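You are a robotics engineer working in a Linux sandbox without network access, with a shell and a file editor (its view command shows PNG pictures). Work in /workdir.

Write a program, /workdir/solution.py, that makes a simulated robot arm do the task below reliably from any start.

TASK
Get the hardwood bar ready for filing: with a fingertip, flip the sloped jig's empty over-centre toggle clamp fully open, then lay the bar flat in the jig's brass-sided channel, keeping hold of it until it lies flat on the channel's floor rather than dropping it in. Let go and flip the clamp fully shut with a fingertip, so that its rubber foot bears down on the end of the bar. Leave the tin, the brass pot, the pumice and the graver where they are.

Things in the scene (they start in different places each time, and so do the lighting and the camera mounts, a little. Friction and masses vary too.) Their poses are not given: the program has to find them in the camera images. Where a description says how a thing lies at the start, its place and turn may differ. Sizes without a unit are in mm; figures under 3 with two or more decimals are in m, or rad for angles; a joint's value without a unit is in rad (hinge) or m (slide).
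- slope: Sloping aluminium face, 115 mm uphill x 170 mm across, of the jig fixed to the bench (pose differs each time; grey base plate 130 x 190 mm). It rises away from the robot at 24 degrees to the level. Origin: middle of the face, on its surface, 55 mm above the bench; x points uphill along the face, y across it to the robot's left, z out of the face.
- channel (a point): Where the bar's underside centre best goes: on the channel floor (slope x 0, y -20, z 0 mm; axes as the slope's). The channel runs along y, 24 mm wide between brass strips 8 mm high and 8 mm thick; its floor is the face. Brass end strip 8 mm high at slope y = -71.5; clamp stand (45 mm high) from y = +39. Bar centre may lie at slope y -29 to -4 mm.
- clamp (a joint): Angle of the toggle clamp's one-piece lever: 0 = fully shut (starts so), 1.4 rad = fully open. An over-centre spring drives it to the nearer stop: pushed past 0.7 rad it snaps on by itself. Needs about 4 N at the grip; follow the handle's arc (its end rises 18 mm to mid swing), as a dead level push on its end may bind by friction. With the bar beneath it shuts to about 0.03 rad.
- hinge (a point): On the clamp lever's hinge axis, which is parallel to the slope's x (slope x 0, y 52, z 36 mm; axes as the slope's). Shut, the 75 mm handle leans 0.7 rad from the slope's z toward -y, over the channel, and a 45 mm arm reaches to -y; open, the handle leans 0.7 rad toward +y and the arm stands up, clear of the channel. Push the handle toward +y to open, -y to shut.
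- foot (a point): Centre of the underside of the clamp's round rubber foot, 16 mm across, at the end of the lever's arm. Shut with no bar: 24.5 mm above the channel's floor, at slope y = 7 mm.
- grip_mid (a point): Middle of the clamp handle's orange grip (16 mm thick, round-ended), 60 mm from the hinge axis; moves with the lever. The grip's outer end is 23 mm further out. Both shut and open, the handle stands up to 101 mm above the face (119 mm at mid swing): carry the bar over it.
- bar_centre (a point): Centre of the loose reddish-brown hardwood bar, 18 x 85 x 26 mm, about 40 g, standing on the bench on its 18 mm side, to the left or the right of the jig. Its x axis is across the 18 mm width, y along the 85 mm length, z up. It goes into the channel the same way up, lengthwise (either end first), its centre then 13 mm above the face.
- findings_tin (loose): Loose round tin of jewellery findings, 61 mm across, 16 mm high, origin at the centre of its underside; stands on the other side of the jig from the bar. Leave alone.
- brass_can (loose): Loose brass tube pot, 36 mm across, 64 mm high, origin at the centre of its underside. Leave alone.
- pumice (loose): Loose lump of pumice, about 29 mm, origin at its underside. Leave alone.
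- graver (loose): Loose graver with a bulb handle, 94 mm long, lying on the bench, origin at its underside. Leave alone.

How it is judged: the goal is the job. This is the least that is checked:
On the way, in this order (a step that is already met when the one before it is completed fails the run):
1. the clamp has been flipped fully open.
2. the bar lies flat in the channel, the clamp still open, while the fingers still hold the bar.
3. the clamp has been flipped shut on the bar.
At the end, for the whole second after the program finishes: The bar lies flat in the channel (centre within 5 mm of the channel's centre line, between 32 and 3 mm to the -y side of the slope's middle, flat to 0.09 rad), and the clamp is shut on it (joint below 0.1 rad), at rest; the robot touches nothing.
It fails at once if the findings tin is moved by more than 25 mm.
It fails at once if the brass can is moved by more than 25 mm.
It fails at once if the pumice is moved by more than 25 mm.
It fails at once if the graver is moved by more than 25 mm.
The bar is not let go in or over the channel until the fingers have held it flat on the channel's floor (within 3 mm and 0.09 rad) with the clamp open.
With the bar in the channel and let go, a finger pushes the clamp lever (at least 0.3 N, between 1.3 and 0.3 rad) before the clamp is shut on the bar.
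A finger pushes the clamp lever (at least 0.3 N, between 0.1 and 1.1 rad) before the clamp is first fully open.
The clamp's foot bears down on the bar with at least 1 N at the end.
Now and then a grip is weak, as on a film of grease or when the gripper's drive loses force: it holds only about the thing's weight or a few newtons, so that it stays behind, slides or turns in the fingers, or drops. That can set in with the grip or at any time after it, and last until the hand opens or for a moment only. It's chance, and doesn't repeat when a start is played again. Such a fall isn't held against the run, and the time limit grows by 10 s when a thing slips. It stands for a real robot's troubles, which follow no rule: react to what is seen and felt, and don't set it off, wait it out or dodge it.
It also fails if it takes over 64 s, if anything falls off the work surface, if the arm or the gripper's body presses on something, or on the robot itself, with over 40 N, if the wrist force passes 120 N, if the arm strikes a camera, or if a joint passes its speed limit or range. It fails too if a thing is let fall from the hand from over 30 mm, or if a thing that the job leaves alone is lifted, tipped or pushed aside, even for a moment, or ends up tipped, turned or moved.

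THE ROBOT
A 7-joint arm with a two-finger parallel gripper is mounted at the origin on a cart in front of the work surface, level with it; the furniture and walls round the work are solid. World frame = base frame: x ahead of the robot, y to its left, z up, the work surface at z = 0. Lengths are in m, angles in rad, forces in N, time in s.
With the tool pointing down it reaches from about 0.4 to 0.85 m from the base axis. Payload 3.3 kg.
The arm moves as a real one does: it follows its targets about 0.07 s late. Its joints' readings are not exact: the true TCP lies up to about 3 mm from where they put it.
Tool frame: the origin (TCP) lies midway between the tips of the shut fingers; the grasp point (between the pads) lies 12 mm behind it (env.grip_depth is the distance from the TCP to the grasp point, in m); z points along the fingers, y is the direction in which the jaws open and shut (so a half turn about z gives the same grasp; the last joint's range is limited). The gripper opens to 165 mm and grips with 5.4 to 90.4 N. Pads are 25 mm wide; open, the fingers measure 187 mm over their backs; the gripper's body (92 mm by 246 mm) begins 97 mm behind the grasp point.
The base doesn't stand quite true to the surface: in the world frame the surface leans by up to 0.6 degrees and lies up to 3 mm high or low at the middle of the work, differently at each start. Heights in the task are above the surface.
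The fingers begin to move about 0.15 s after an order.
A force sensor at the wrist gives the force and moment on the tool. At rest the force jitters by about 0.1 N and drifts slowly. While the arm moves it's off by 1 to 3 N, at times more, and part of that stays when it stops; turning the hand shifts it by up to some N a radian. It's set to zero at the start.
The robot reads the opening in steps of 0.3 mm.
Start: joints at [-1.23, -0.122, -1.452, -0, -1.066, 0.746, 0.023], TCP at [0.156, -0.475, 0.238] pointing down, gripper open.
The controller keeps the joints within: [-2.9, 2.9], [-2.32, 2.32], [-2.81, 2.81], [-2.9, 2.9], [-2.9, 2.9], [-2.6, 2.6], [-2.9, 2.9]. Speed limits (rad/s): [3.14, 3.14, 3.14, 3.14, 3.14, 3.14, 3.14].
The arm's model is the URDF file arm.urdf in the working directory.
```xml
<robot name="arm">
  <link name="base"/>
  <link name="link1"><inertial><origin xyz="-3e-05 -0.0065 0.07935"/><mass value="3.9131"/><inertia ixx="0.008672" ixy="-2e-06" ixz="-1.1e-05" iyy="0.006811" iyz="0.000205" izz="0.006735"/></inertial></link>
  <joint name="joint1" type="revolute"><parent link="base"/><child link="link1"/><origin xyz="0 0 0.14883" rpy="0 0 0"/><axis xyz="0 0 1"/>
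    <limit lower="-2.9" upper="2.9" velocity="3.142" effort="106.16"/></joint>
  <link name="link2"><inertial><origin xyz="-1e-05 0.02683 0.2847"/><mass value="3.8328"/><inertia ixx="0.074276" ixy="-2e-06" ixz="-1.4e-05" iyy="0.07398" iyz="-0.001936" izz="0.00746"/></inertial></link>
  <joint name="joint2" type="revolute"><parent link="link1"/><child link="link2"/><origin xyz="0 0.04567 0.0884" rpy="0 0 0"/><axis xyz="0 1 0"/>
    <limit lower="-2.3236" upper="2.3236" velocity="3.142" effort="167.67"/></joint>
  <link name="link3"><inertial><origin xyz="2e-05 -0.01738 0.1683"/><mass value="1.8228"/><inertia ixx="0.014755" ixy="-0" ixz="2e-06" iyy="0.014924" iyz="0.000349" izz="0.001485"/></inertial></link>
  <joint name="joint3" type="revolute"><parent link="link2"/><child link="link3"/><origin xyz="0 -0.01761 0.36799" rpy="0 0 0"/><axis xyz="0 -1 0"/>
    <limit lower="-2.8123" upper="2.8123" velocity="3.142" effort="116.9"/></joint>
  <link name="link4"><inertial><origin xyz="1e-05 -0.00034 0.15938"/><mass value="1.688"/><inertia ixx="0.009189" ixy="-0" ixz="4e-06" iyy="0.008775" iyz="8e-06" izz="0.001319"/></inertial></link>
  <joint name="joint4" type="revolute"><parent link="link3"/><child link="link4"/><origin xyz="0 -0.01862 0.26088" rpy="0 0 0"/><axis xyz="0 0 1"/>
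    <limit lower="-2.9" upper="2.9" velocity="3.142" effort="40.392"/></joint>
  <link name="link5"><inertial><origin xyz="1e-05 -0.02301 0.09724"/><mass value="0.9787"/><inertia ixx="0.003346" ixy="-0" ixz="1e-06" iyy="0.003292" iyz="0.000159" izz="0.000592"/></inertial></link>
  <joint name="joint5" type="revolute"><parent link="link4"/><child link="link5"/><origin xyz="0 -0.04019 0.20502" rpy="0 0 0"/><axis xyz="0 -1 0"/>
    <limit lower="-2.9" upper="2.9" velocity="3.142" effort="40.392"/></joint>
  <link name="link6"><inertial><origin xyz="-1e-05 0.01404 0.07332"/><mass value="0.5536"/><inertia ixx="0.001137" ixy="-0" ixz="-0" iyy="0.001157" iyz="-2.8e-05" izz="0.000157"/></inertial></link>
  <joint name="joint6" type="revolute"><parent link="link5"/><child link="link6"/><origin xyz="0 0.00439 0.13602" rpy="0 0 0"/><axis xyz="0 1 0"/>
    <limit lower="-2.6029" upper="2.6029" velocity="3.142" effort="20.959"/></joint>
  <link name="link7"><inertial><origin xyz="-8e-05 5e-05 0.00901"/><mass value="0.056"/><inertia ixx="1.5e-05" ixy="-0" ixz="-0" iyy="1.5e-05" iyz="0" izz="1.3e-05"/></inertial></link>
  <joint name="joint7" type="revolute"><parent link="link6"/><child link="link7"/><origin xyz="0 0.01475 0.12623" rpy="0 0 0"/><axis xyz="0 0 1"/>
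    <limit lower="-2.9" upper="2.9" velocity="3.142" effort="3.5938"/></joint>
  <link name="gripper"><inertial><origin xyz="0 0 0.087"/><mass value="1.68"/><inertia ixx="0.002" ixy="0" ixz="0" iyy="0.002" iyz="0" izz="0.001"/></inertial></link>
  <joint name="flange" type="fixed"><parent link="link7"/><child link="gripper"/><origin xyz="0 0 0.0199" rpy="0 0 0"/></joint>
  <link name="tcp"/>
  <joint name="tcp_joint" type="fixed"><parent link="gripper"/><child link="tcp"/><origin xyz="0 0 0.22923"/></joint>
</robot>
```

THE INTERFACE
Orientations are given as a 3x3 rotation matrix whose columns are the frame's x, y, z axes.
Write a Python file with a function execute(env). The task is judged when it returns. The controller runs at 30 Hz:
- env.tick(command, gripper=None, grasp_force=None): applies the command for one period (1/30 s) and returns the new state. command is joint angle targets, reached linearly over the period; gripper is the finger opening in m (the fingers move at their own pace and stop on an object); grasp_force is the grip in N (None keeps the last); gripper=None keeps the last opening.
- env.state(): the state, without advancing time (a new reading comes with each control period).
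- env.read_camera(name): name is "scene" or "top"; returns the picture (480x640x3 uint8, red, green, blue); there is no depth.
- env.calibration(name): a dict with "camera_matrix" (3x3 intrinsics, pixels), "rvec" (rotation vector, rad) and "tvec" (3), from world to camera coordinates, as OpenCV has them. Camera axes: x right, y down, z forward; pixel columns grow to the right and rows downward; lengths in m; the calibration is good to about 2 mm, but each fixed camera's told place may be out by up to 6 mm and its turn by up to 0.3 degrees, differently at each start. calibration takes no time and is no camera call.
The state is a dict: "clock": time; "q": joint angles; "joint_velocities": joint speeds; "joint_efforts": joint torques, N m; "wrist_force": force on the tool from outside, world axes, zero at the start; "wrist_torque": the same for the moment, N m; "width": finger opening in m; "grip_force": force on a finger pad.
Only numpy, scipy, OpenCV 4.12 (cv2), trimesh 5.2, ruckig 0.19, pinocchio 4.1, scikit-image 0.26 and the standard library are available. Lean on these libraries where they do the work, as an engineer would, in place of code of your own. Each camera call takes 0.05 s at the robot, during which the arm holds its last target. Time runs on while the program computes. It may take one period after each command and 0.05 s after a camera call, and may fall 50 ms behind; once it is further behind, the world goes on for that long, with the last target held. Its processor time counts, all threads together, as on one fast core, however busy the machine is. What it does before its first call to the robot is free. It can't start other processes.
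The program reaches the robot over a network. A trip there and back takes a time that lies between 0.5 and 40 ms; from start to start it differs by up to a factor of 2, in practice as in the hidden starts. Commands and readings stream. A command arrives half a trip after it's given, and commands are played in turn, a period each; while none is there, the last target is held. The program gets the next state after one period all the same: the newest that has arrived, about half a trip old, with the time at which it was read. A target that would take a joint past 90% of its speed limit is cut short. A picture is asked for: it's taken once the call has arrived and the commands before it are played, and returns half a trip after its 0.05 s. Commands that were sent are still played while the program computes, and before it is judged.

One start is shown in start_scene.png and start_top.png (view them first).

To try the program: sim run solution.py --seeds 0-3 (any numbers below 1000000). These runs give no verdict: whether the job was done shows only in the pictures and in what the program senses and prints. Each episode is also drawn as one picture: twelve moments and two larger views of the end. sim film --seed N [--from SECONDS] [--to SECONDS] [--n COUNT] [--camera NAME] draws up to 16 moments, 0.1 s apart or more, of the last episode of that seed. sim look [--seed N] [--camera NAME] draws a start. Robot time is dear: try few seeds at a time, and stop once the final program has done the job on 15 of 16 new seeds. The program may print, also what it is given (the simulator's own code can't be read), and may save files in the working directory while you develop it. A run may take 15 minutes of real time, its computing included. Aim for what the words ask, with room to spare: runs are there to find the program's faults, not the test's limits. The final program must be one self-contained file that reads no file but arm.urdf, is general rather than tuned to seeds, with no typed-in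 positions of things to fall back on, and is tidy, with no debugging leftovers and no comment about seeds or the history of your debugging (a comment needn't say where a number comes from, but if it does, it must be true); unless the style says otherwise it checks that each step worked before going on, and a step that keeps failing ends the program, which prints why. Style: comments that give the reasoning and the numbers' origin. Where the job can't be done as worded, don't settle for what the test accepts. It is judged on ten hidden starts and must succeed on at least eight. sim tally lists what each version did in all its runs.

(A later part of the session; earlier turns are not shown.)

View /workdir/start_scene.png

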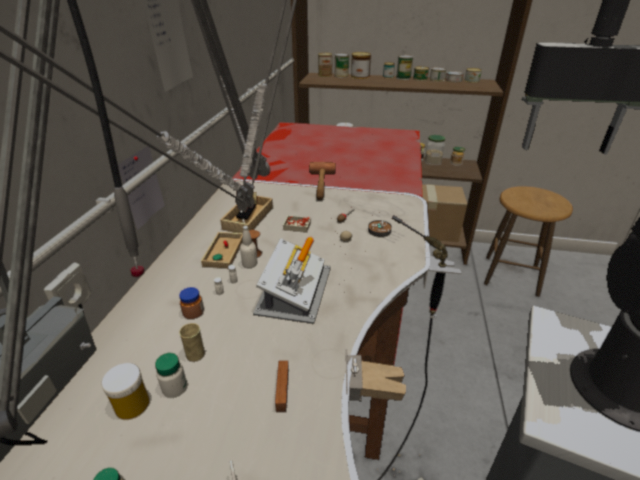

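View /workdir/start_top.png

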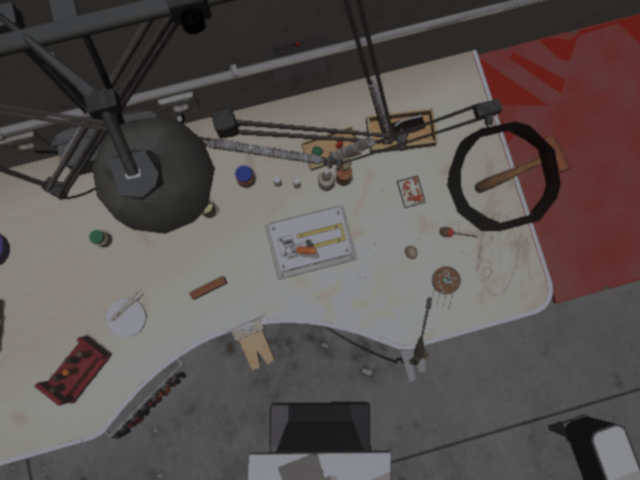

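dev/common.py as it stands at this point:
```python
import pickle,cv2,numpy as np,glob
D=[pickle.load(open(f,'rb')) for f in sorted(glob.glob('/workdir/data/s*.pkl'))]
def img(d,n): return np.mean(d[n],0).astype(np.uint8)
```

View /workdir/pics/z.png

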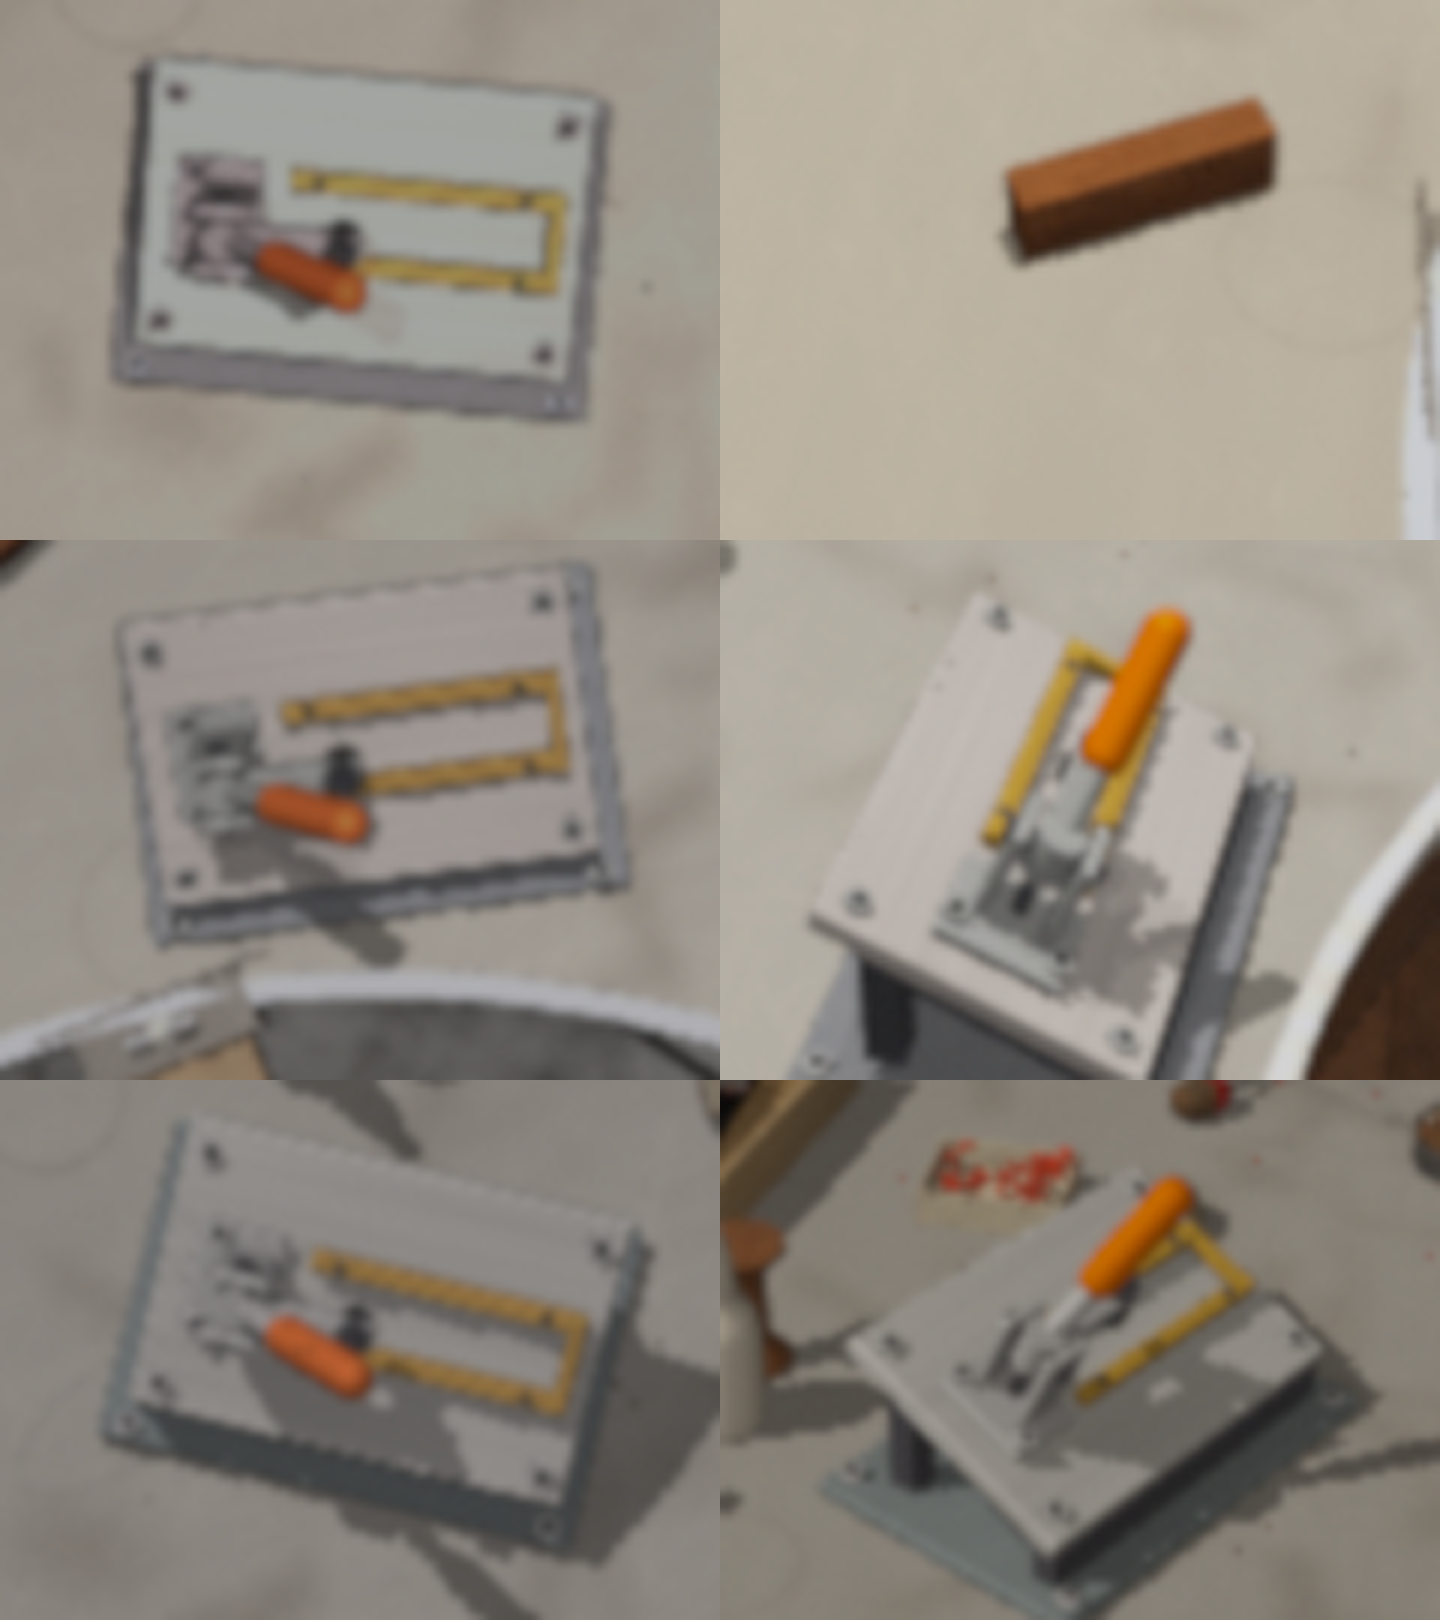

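```bash
cd /workdir; sim look --seed 2 --camera foo; python - <<'E'
import sys;sys.path.insert(0,'dev')
from common import *
a=cv2.resize(img(D[5],'top')[...,::-1],None,fx=2,fy=2,interpolation=cv2.INTER_CUBIC)
b=cv2.resize(img(D[5],'scene')[...,::-1],None,fx=2,fy=2,interpolation=cv2.INTER_CUBIC)
cv2.imwrite('pics/a.png',a);cv2.imwrite('pics/b.png',b)
print(np.array([ -cv2.Rodrigues(d['top_cal']['rvec'])[0].T@d['top_cal']['tvec'] for d in D]).round(3))
E
```

View /workdir/pics/a.png

View /workdir/pics/b.png

```text
[[ 0.439 -0.01   1.409]
 [ 0.45  -0.012  1.403]
 [ 0.422 -0.03   1.429]
 [ 0.426 -0.025  1.421]
 [ 0.449 -0.012  1.402]
 [ 0.415 -0.027  1.427]
 [ 0.433 -0.036  1.433]
 [ 0.433 -0.015  1.399]
 [ 0.419 -0.007  1.42 ]
 [ 0.422 -0.014  1.426]
 [ 0.438 -0.024  1.434]
 [ 0.411 -0.011  1.396]
 [ 0.41  -0.015  1.431]
 [ 0.447 -0.032  1.409]
 [ 0.408 -0.013  1.399]
 [ 0.416 -0.041  1.396]
 [ 0.415 -0.013  1.433]
 [ 0.433 -0.017  1.398]
 [ 0.398 -0.029  1.425]
 [ 0.412 -0.031  1.427]]
refused: cameras: scene, top
```

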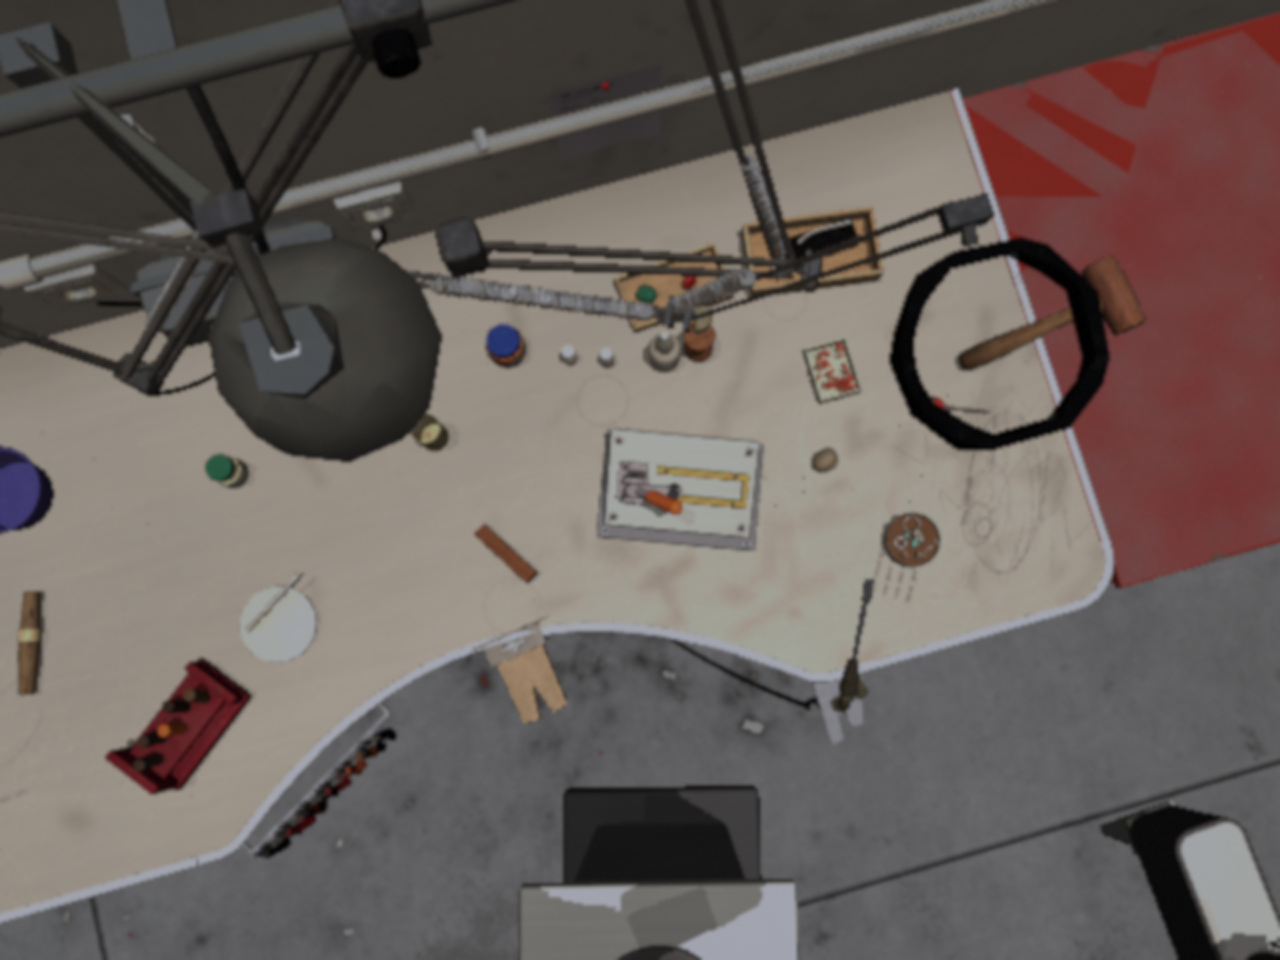

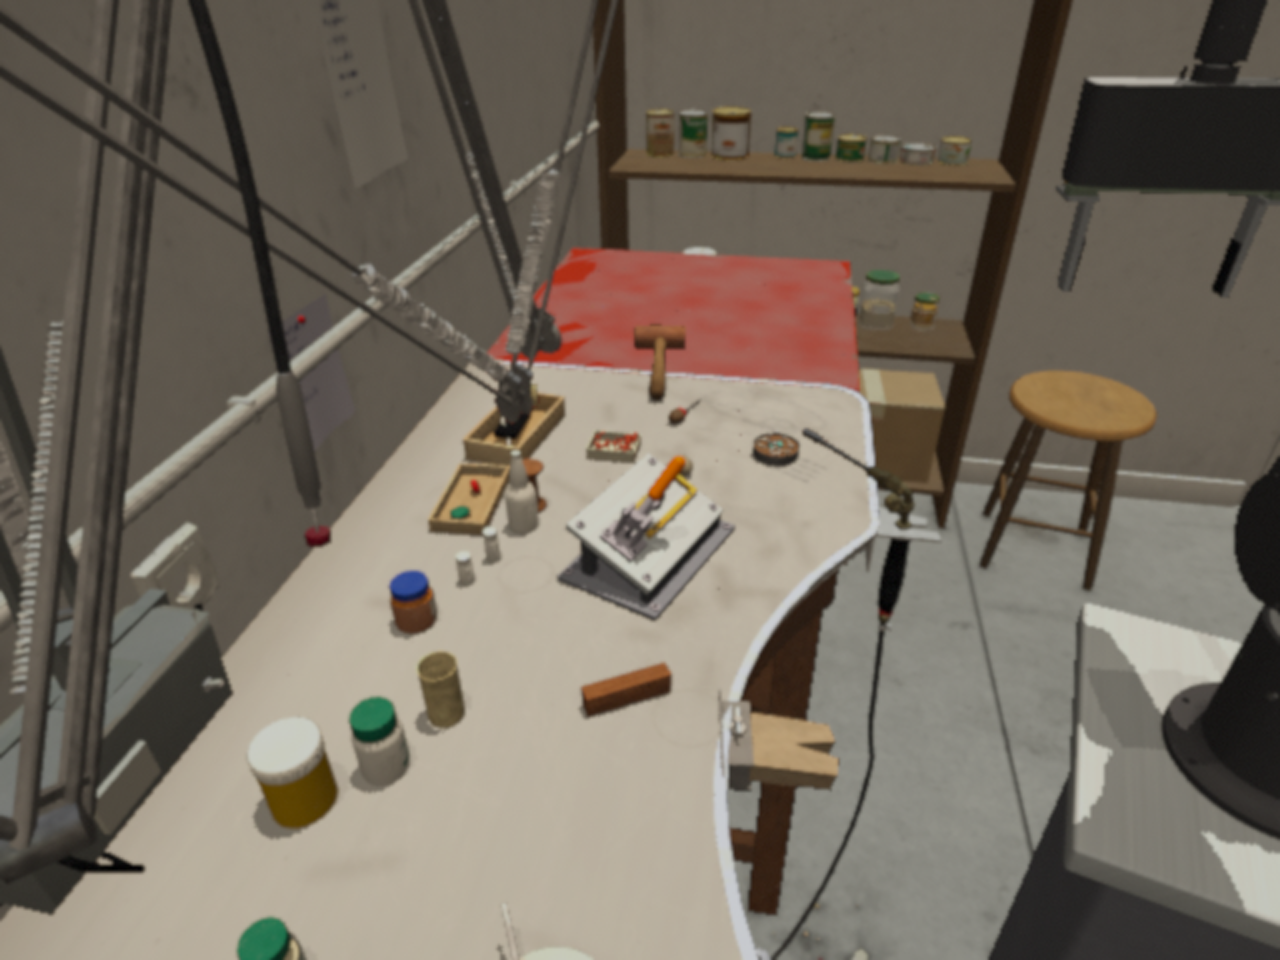

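```bash
cd /workdir; python - <<'E'
import sys;sys.path.insert(0,'dev')
from common import *
def ray(c,uv):
    R=cv2.Rodrigues(c['rvec'])[0];o=-R.T@c['tvec'];d=R.T@np.linalg.solve(c['camera_matrix'],[*uv,1]);return o,d/np.linalg.norm(d)
def tri(rs):
    A=sum(np.eye(3)-np.outer(d,d) for o,d in rs);b=sum((np.eye(3)-np.outer(d,d))@o for o,d in rs);return np.linalg.solve(A,b)
d=D[5]
for n,t,s in(('torch tip',(868,582),(806,432)),('torch body',(851,672),(890,485)),('pin screw',(520,640),(738,712)),('bottle',(664,338),(508,440)),('lamp joint',(672,312),(515,390))):
    print(n,tri([ray(d['top_cal'],np.array(t)/2),ray(d['scene_cal'],np.array(s)/2)]).round(3))
g=lambda d:cv2.cvtColor(img(d,'top'),cv2.COLOR_RGB2GRAY)
for n,(x,y,r) in dict(dome=(145,175,35),ring=(500,172,60),blue=(252,172,12),pin=(265,340,20),ringblock=(483,107,14)).items():
    T=g(d)[y-r:y+r,x-r:x+r];rs=[]
    for e in D:
        y0,x0=max(y-r-45,0),max(x-r-45,0)
        m=cv2.matchTemplate(g(e)[y0:y+r+45,x0:x+r+45],T,cv2.TM_CCOEFF_NORMED);_,v,_,l=cv2.minMaxLoc(m)
        rs.append(ray(e['top_cal'],(x0+l[0]+r,y0+l[1]+r)))
    # regress: slope of direction against origin
    O=np.array([o for o,_ in rs]);U=np.array([k[:2]/-k[2] for _,k in rs])
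    best=min((np.std(O[:,:2]+U*(O[:,2:]-z),0).sum(),z) for z in np.arange(0,1.2,.01))
    print(n,best,(O[:,:2]+U*(O[:,2:]-best[1])).mean(0))
E
```

```text
torch tip [ 0.49  -0.242  0.083]
torch body [ 0.384 -0.225  0.045]
pin screw [0.433 0.156 0.017]
bottle [ 0.77  -0.015  0.124]
lamp joint [ 0.774 -0.029  0.182]
dome (np.float64(0.009744931838803945), np.float64(0.75)) [0.59206988 0.20111468]
ring (np.float64(0.009240803666285857), np.float64(0.64)) [ 0.61690399 -0.24326505]
blue (np.float64(0.007586871004962154), np.float64(0.2)) [0.73955648 0.15057042]
pin (np.float64(0.006674422921370358), np.float64(0.1)) [0.38764599 0.13595182]
ringblock (np.float64(0.009388953612765268), np.float64(0.66)) [ 0.70132351 -0.22032505]
```

```bash
cd /workdir; python - <<'E'
import sys;sys.path.insert(0,'dev')
from common import *
from scipy.optimize import least_squares
from scipy.spatial.transform import Rotation as Ro
d=D[5]
g=lambda d:cv2.cvtColor(img(d,'top'),cv2.COLOR_RGB2GRAY).astype(np.float32)
F=dict(blue=(252,172,12,.04),pin=(265,345,16,0),dish=(139,311,22,0.005),match=(416,186,18,.01),green=(112,235,14,.05),corner=(548,292,14,0),red=(88,362,30,.02),tray=(322,146,10,.01),torch=(424,345,14,.04),
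 domecap=(145,175,25,None),domerim=(170,215,16,None),ringL=(455,160,14,None),ringblock=(483,107,14,None),elbow=(230,122,14,None))
obs={}
for n,(x,y,r,z) in F.items():
    T=g(d)[y-r:y+r,x-r:x+r];o=[]
    for e in D:
        y0,x0=max(y-r-45,0),max(x-r-45,0)
        m=cv2.matchTemplate(g(e)[y0:y+r+45,x0:x+r+45],T,cv2.TM_CCOEFF_NORMED);_,v,_,l=cv2.minMaxLoc(m)
        o.append((x0+l[0]+r,y0+l[1]+r))
    obs[n]=np.array(o,float)
N=list(F)
def res(p):
    P=p[:3*len(N)].reshape(-1,3);C=p[3*len(N):].reshape(-1,6);r=[]
    for i,e in enumerate(D):
        c=e['top_cal'];R=cv2.Rodrigues(c['rvec'])[0];o=-R.T@c['tvec']+C[i,:3];R=Ro.from_rotvec(C[i,3:]).as_matrix()@R
        q=(P-o)@R.T@c['camera_matrix'].T;r+=list((q[:,:2]/q[:,2:]-np.array([obs[n][i] for n in N])).ravel()/.5)
        r+=list(C[i,:3]/.003)+list(C[i,3:]/.003)
    r+=[(P[k,2]-F[n][3])/.01 for k,n in enumerate(N) if F[n][3] is not None]
    return np.array(r)
p0=np.r_[np.tile([.6,0,.2],len(N)),np.zeros(6*len(D))]
s=least_squares(res,p0,loss='soft_l1',max_nfev=100)
for n,P in zip(N,s.x[:3*len(N)].reshape(-1,3)):print(n,P.round(3))
E
```

```text
blue [0.78  0.173 0.039]
pin [ 0.372  0.148 -0.007]
dish [0.456 0.444 0.005]
match [ 0.745 -0.22   0.012]
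green [0.632 0.498 0.051]
corner [ 0.485 -0.528 -0.001]
red [0.34  0.555 0.02 ]
tray [0.846 0.006 0.019]
torch [ 0.367 -0.222  0.036]
domecap [0.581 0.187 0.792]
domerim [0.558 0.191 0.675]
ringL [ 0.612 -0.168  0.719]
ringblock [ 0.681 -0.207  0.712]
elbow [0.695 0.122 0.633]
```

```bash
cd /workdir; python - <<'E'
import sys;sys.path.insert(0,'dev')
from common import *
def maps(im):
    f=im.astype(np.float32)
    w=np.median(f[200:330,200:420].reshape(-1,3),0)
    f=f/w
    r,g,b=np.moveaxis(f,-1,0)
    s=(r+g+b)/3+.05
    return f,(r-g)/s,(g-b)/s,w
rows=[]
for s in (2,8,11,17):
  r=[]
  for n in('top','scene'):
    f,rg,gb,w=maps(img(D[s],n));print(w)
    sl=np.s_[170:330,200:520] if n=='top' else np.s_[170:330,160:480]
    r+=[np.clip(rg[sl]*255,0,255),np.clip((gb-.8*np.maximum(rg,0))[sl]*500,0,255)]
  rows.append(np.hstack(r))
cv2.imwrite('pics/z.png',cv2.resize(np.vstack(rows),None,fx=1.5,fy=1.5))
f,rg,gb,w=maps(img(D[5],'top'))
for n,(x,y) in dict(brass=(352,237),orange=(331,251),bar=(253,276),tin=(447,270)).items(): print(n,f[y,x],rg[y,x],gb[y,x])
f,rg,gb,w=maps(img(D[5],'scene'))
for n,(x,y) in dict(brass=(335,254),orange=(333,240),bar=(313,341),bars=(313,348)).items(): print(n,f[y,x],rg[y,x],gb[y,x])
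E
```

View /workdir/pics/z.png

```text
[149. 143. 134.]
[149. 143. 132.]
[166. 157. 144.]
[176. 164. 144.]
[137. 132. 126.]
[132. 125. 115.]
[132. 123. 112.]
[166. 153. 134.]
brass [0.9683544  0.86577183 0.52517986] 0.122642554 0.40719458
orange [0.886076   0.44295302 0.23741007] 0.7744923 0.3592489
bar [0.664557   0.42281878 0.30935252] 0.4688701 0.22007667
tin [0.7531645 0.6979866 0.7122302] 0.07155491 -0.018471148
brass [1.1027027 1.0628572 0.8164557] 0.03816608 0.23601553
orange [0.9027027  0.45142856 0.        ] 0.90006936 0.9003774
bar [0.7945946  0.50285715 0.28481013] 0.5052425 0.37762251
bars [0.33513513 0.20571429 0.12025317] 0.47868487 0.31609237
[ WARN:0@0.202] global loadsave.cpp:1063 imwrite_ Unsupported depth image for selected encoder is fallbacked to CV_8U.
```

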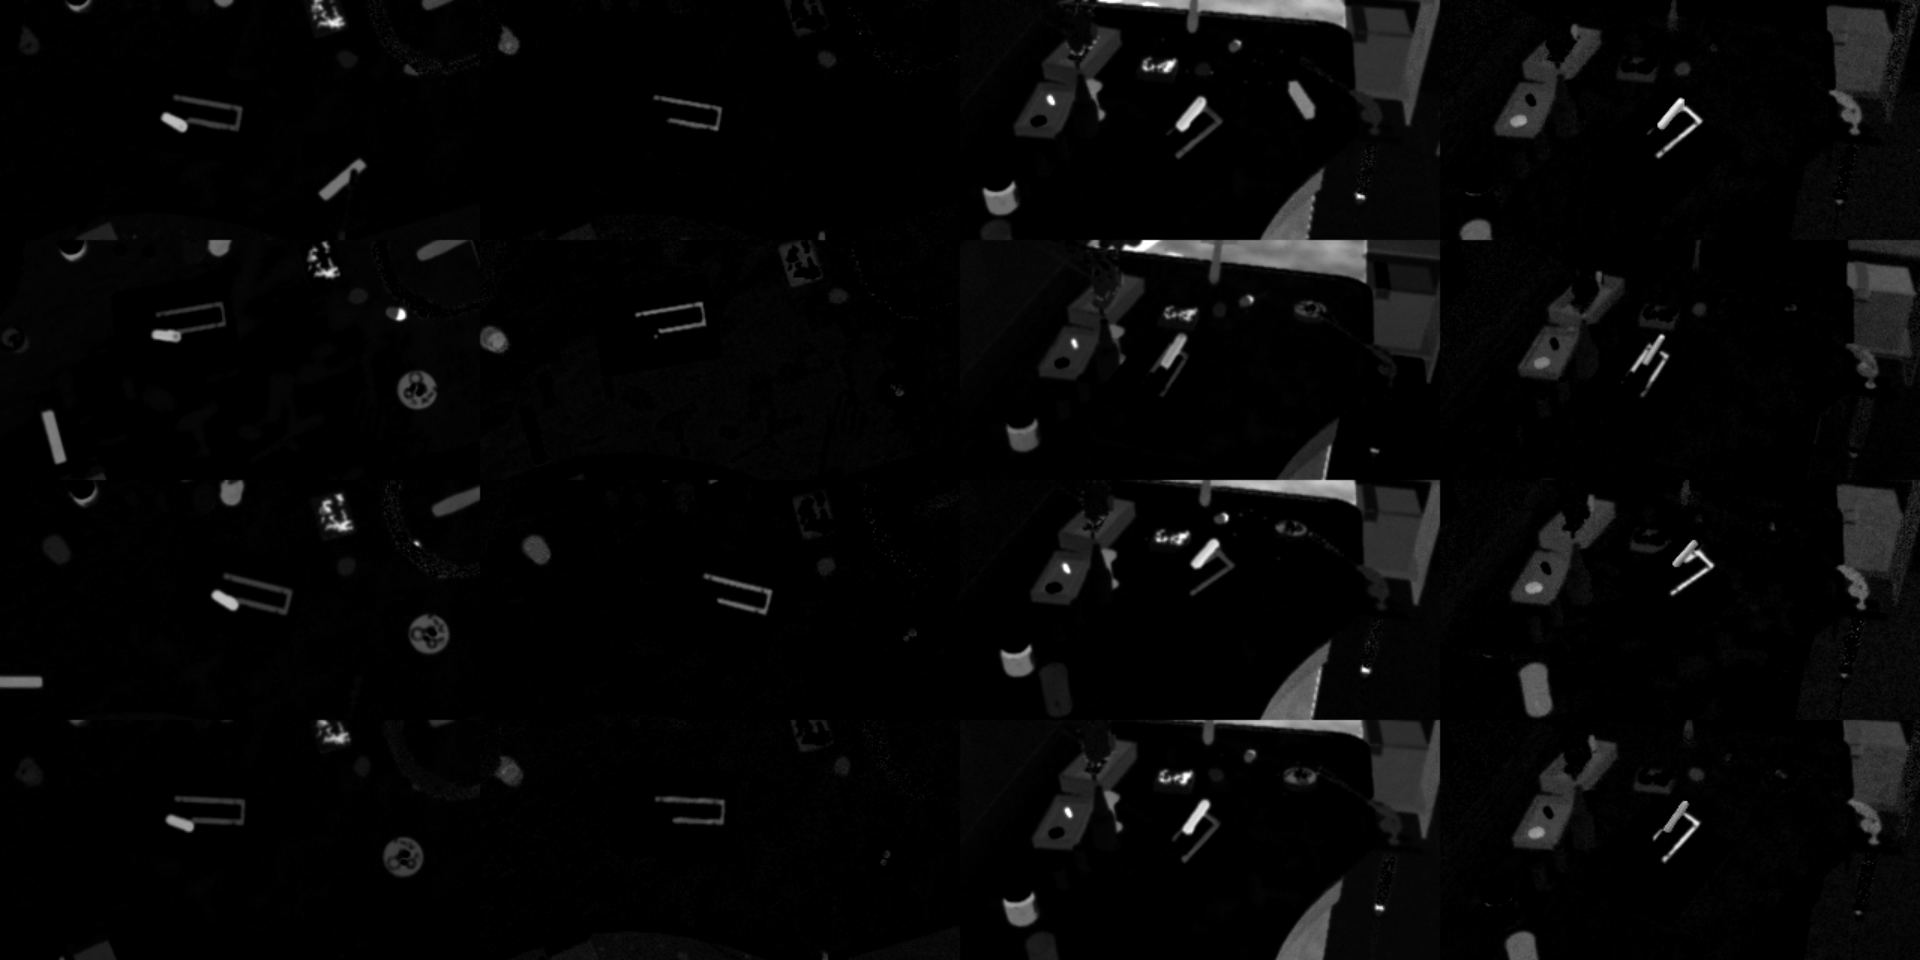

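```bash
cd /workdir; cat > dev/p0_head.py <<'E'
import itertools

import cv2
import numpy as np
import pinocchio as pin
from scipy.optimize import least_squares
from scipy.spatial.transform import Rotation

MM = 1e-3
DT = 1 / 30
X, Y, Z = np.eye(3)

# ---- From the task sheet. Jig figures are in the slope's frame. ----
SLOPE_TILT = np.radians(24)
SLOPE_HEIGHT = 55 * MM
CHANNEL_Y = -20 * MM
STRIP_INNER, STRIP_OUTER, STRIP_HEIGHT = 12 * MM, 20 * MM, 8 * MM
END_INNER = -71.5 * MM
HINGE = np.array([0, 52, 36]) * MM
SHUT, OPEN = 0.0, 1.4
GRIP_END, GRIP_RADIUS = 75 * MM, 8 * MM   # hinge to the centre of the grip's round end
BAR = np.array([18, 85, 26]) * MM
PAD_WIDTH, FINGER_THICKNESS = 25 * MM, 11 * MM
BODY = np.array([92, 246]) * MM

# ---- Not on the sheet: fitted to the camera pictures. ----
STRIP_START = 25 * MM                     # the side strips' end nearest the clamp
GRIP_START = 45 * MM                      # hinge to the centre of the grip's inner end
END_OUTER = END_INNER - 8 * MM            # the end strip is as thick as the side strips


class Failure(Exception):
    """A step did not work and trying again is of no use."""


def rot(axis, angle):
    return pin.exp3(np.asarray(axis, float) * angle)


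def frame(rotation, origin):
    return pin.SE3(np.array(rotation, float), np.array(origin, float))


def apply(pose, points):
    return np.asarray(points) @ pose.rotation.T + pose.translation


def box_corners(low, high):
    return np.array(list(itertools.product(*zip(low, high))))


def slope_frame(x, y, yaw):
    return frame(rot(Z, yaw) @ rot(Y, -SLOPE_TILT), [x, y, SLOPE_HEIGHT])


def on_handle(angle, radius):
    """Point on the handle's axis, in the slope's frame; the handle is upright at mid swing."""
    lean = angle - OPEN / 2
    return HINGE + radius * np.array([0, np.sin(lean), np.cos(lean)])


BAR_CORNERS = box_corners(-BAR / 2, BAR / 2)
STRIPS = [box_corners((STRIP_INNER, END_OUTER, 0), (STRIP_OUTER, STRIP_START, STRIP_HEIGHT)),
          box_corners((-STRIP_OUTER, END_OUTER, 0), (-STRIP_INNER, STRIP_START, STRIP_HEIGHT)),
          box_corners((-STRIP_OUTER, END_OUTER, 0), (STRIP_OUTER, END_INNER, STRIP_HEIGHT))]

E
cat > dev/p1_vision.py <<'E'

# =============================== Vision ===============================
# Bench, jig and robot are all nearly grey, so the brass, the grip and the bar are found by
# chroma alone, which shading and shadows barely change. Known shapes are drawn as soft-edged
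# silhouettes and fitted to the chroma picture, which gives a fraction of a pixel.

WORK_LOW, WORK_HIGH = np.array([0.30, -0.55]), np.array([0.85, 0.55])   # the arm's reach
EDGE_SOFTNESS = 0.5   # pixels


class Camera:
    def __init__(self, env, name):
        self.env, self.name = env, name
        calibration = env.calibration(name)
        self.matrix = np.array(calibration["camera_matrix"], float)
        self.pose = frame(pin.exp3(np.ravel(calibration["rvec"])), np.ravel(calibration["tvec"]))
        self.shift = np.zeros(2)   # pixels; makes the picture agree with what the arm has felt
        self.white = None
        self.chroma = None

    def project(self, points):
        h = apply(self.pose, points) @ self.matrix.T
        return h[..., :2] / h[..., 2:] + self.shift

    def snap(self):
        """Take a picture; keep its (red - green, green - blue) over brightness."""
        rgb = self.env.read_camera(self.name).astype(np.float32)
        if self.white is None:   # most of the work area is bare bench: use it as the white card
            self.white = np.median(self.plan_view(rgb, 0, 10 * MM).reshape(-1, 3), axis=0)
        r, g, b = cv2.split(rgb / self.white)
        brightness = (r + g + b) / 3 + 0.05   # the 0.05 quietens the noise in black things
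        self.chroma = cv2.merge([(r - g) / brightness, (g - b) / brightness])

    def plan_view(self, picture, height, cell):
        """The picture resampled on a level plane over the work area; rows are x, columns y."""
        square = np.array([[0, 0], [0, 50], [50, 50], [50, 0]], np.float32)
        world = np.c_[WORK_LOW + square[:, ::-1] * cell, np.full(4, height)]
        warp = cv2.getPerspectiveTransform(square, self.project(world).astype(np.float32))
        rows, columns = ((WORK_HIGH - WORK_LOW) / cell).astype(int)
        return cv2.warpPerspective(picture, warp, (columns, rows),
                                   flags=cv2.INTER_LINEAR | cv2.WARP_INVERSE_MAP)

    def window(self, points, margin):
        """Coordinates and chroma of the pixels round some world points."""
        uv = self.project(points)
        size = self.chroma.shape[1::-1]
        u0, v0 = np.clip(uv.min(0) - margin, 0, size).astype(int)
        u1, v1 = np.clip(uv.max(0) + margin + 1, 0, size).astype(int)
        pixels = np.mgrid[v0:v1, u0:u1][::-1].reshape(2, -1).T.astype(float)
        return pixels, self.chroma[v0:v1, u0:u1].reshape(-1, 2)

    def box_distance(self, corners, pixels):
        """How far each pixel lies outside the outline of a box (negative inside)."""
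        uv = self.project(corners)
        hull = uv[cv2.convexHull(uv.astype(np.float32), returnPoints=False).ravel()]
        edges = np.roll(hull, -1, axis=0) - hull
        normals = edges[:, ::-1] * [1, -1] / (np.linalg.norm(edges, axis=1, keepdims=True) + 1e-9)
        return (normals @ pixels.T - (normals * hull).sum(1, keepdims=True)).max(0)

    def grip_distance(self, slope, angle, pixels):
        """The same for the clamp's orange grip, a capsule."""
        ends = apply(slope, [on_handle(angle, GRIP_START), on_handle(angle, GRIP_END)])
        a, b = self.project(ends)
        radius = GRIP_RADIUS * self.matrix[0, 0] / apply(self.pose, ends)[:, 2].mean()
        along = np.clip((pixels - a) @ (b - a) / ((b - a) @ (b - a)), 0, 1)
        return np.linalg.norm(pixels - a - along[:, None] * (b - a), axis=1) - radius


def cover(distance):
    return 0.5 - 0.5 * np.tanh(distance / (2 * EDGE_SOFTNESS))


def redness(chroma):
    return chroma[..., 0]


def yellowness(chroma):
    """High on brass; the weight on redness cancels the bar and the grip."""
    return chroma[..., 1] - 0.8 * np.maximum(chroma[..., 0], 0)


def best_matches(plan, cell, outlines, yaws, radius, count):
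    """(x, y, yaw) of the best separate matches of flat outlines in a plan view."""
    n = int(radius / cell)
    scores = []
    for yaw in yaws:
        template = np.zeros((2 * n + 1, 2 * n + 1), np.uint8)
        for outline in outlines:
            cells = (outline @ rot(Z, yaw).T)[:, 1::-1] / cell + n
            cv2.fillConvexPoly(template, cv2.convexHull(np.int32(cells * 16)), 255, cv2.LINE_AA, 4)
        template = template.astype(np.float32)
        # Cells near the outline count against it, so that a larger blob is no match.
        scores.append(cv2.filter2D(plan, -1, template - cv2.GaussianBlur(template, (0, 0), 9 * MM / cell)))
    best, which = np.max(scores, axis=0), np.argmax(scores, axis=0)
    matches = []
    for _ in range(count):
        column, row = cv2.minMaxLoc(best)[3]
        matches.append(np.r_[WORK_LOW + cell * np.array([row, column]), yaws[which[row, column]]])
        cv2.circle(best, (column, row), n, 0, -1)
    return matches


def fit_jig(camera, guess):
    """Fit (x, y, yaw) of the jig, clamp shut; also returns the share of the chroma explained."""
    outline = np.vstack(STRIPS + [on_handle(SHUT, GRIP_START), on_handle(SHUT, GRIP_END)])
    pixels, chroma = camera.window(apply(slope_frame(*guess), outline), 9)

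    def misfit(p):
        slope = slope_frame(*p)
        grip = cover(camera.grip_distance(slope, SHUT, pixels))
        brass = cover(np.min([camera.box_distance(apply(slope, s), pixels) for s in STRIPS], axis=0))
        layers = np.c_[np.ones(len(pixels)), grip, brass * (1 - grip)]
        colours = np.linalg.lstsq(layers, chroma, rcond=None)[0]
        return (layers @ colours - chroma).ravel()

    fit = least_squares(misfit, guess, x_scale=[MM, MM, 0.02], loss="soft_l1", f_scale=0.1,
                        ftol=1e-4, max_nfev=25)
    return fit.x, 1 - np.sum(fit.fun ** 2) / np.sum((chroma - chroma.mean(0)) ** 2)


def find_jig(top):
    """(x, y, yaw) of the jig as the top camera sees it."""
    cell = 2.5 * MM
    plan = top.plan_view(np.clip(yellowness(top.chroma), 0, 0.25), SLOPE_HEIGHT + STRIP_HEIGHT, cell)
    outlines = [s[s[:, 2] > 0] @ rot(Y, -SLOPE_TILT).T for s in STRIPS]
    yaws = np.radians(np.arange(-48, 49, 6))   # the slope rises away from the robot
    for guess in best_matches(plan, cell, outlines, yaws, 0.11, 3):
        pose, explained = fit_jig(top, guess)
        if explained > 0.6:
            return pose
    raise Failure("the jig, with its clamp shut, is not to be seen")
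E
cat > dev/t_vis.py <<'E'
import sys,time;sys.path.insert(0,'/workdir/dev')
from common import D
exec(open('/workdir/dev/p0_head.py').read()+open('/workdir/dev/p1_vision.py').read())
class Env:
    def __init__(s,d):s.d=d
    def calibration(s,n):return s.d[n+'_cal']
    def read_camera(s,n):return s.d[n][0]
cv2.setNumThreads(1)
for i,d in enumerate(D):
    e=Env(d);top,sc=Camera(e,'top'),Camera(e,'scene');t=time.process_time();top.snap();sc.snap()
    p=find_jig(top);t1=time.process_time()-t;_,ex=fit_jig(top,p);q,ex2=fit_jig(sc,p)
    def f(v):
        global STRIPS,GRIP_START
        STRIPS=[box_corners((STRIP_INNER, v[4], 0), (STRIP_OUTER, v[3], STRIP_HEIGHT)),box_corners((-STRIP_OUTER, v[4], 0), (-STRIP_INNER, v[3], STRIP_HEIGHT)),box_corners((-STRIP_OUTER, v[4], 0), (STRIP_OUTER, END_INNER, STRIP_HEIGHT))];GRIP_START=v[5]
        slope = slope_frame(*v[:3]);camera=top
        grip = cover(camera.grip_distance(slope, SHUT, pixels))
        brass = cover(np.min([camera.box_distance(apply(slope, s), pixels) for s in STRIPS], axis=0))
        layers = np.c_[np.ones(len(pixels)), grip, brass * (1 - grip)]
        return (layers @ np.linalg.lstsq(layers, chroma, rcond=None)[0] - chroma).ravel()
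    pixels,chroma=top.window(apply(slope_frame(*p),np.vstack(STRIPS)),15);v0=np.r_[p,STRIP_START,END_OUTER,GRIP_START]
    v=least_squares(f,v0,x_scale=[MM,MM,.02,MM,MM,MM]).x;f(v0)
    print(i,p.round(3),'%.2f %.2f'%(ex,ex2),((q-p)*[1e3,1e3,57.3]).round(1),'t %.2f'%t1,(v[3:]*1e3).round(1))
E
OMP_NUM_THREADS=1 python dev/t_vis.py
```

```text
0 [ 0.624 -0.073 -0.255] 0.88 0.68 [-8.9 -3.5  0.4] t 0.27 [ 28.5 -76.6  34.3]
1 [ 0.593 -0.042  0.209] 0.84 0.79 [ 4.7  1.7 -0.8] t 0.22 [ 29.  -76.1  34.9]
2 [ 0.6    0.    -0.217] 0.88 0.85 [-11.4  13.6   1.4] t 0.20 [ 27.7 -78.3  35.3]
3 [ 0.611 -0.083  0.042] 0.90 0.62 [0.5 6.3 0.2] t 0.22 [ 26.9 -78.   36.3]
4 [ 0.621 -0.063 -0.23 ] 0.86 0.68 [ 7.9 -8.4  1. ] t 0.22 [ 27.4 -77.   35.9]
5 [ 0.607 -0.033 -0.127] 0.87 0.78 [ 5.7 -0.1  0.9] t 0.21 [ 27.6 -76.9  36.2]
6 [ 0.598 -0.01  -0.075] 0.86 0.83 [ 6.1 -2.1 -0.8] t 0.22 [ 28.2 -77.3  34.6]
7 [ 0.541  0.095 -0.143] 0.86 0.82 [-6.5  2.9 -0.5] t 0.21 [ 25.8 -77.1  35.5]
8 [0.653 0.013 0.131] 0.85 0.82 [ 6.4  0.4 -0.8] t 0.21 [ 27.3 -76.6  35. ]
9 [0.545 0.089 0.123] 0.85 0.83 [-11.9   4.6  -0. ] t 0.21 [ 26.5 -77.1  35.2]
10 [ 0.573 -0.06  -0.188] 0.86 0.82 [-0.4 -3.1  0.2] t 0.21 [ 28.3 -76.8  35.3]
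11 [ 0.616 -0.07  -0.243] 0.92 0.73 [2.8 4.7 1.3] t 0.22 [ 27.  -78.   36.8]
12 [ 0.571  0.018 -0.17 ] 0.88 0.79 [-1.4 -5.3  0.3] t 0.23 [ 25.5 -78.3  37.3]
13 [ 0.643 -0.062 -0.129] 0.90 0.70 [-7.6 -3.   0.1] t 0.22 [ 28.  -77.3  35.6]
14 [0.543 0.068 0.173] 0.87 0.82 [ 1.5 -0.8  0.5] t 0.22 [ 26.4 -78.1  36.5]
15 [ 0.555  0.008 -0.237] 0.84 0.84 [-7.1  5.1  1. ] t 0.22 [ 27.  -76.9  35.7]
16 [ 0.636 -0.042 -0.085] 0.91 0.60 [ 1.1 13.4  0.1] t 0.21 [ 27.1 -78.   36. ]
17 [ 0.615  0.    -0.076] 0.88 0.83 [11.1 -1.1  0.3] t 0.22 [ 28.3 -76.5  35.2]
18 [ 0.631  0.117 -0.213] 0.89 0.84 [-4.3 -4.   1. ] t 0.22 [ 27.  -76.5  35.6]
19 [ 0.617  0.062 -0.22 ] 0.87 0.85 [-6.3 -3.6  0.7] t 0.21 [ 26.9 -77.2  36.1]
```

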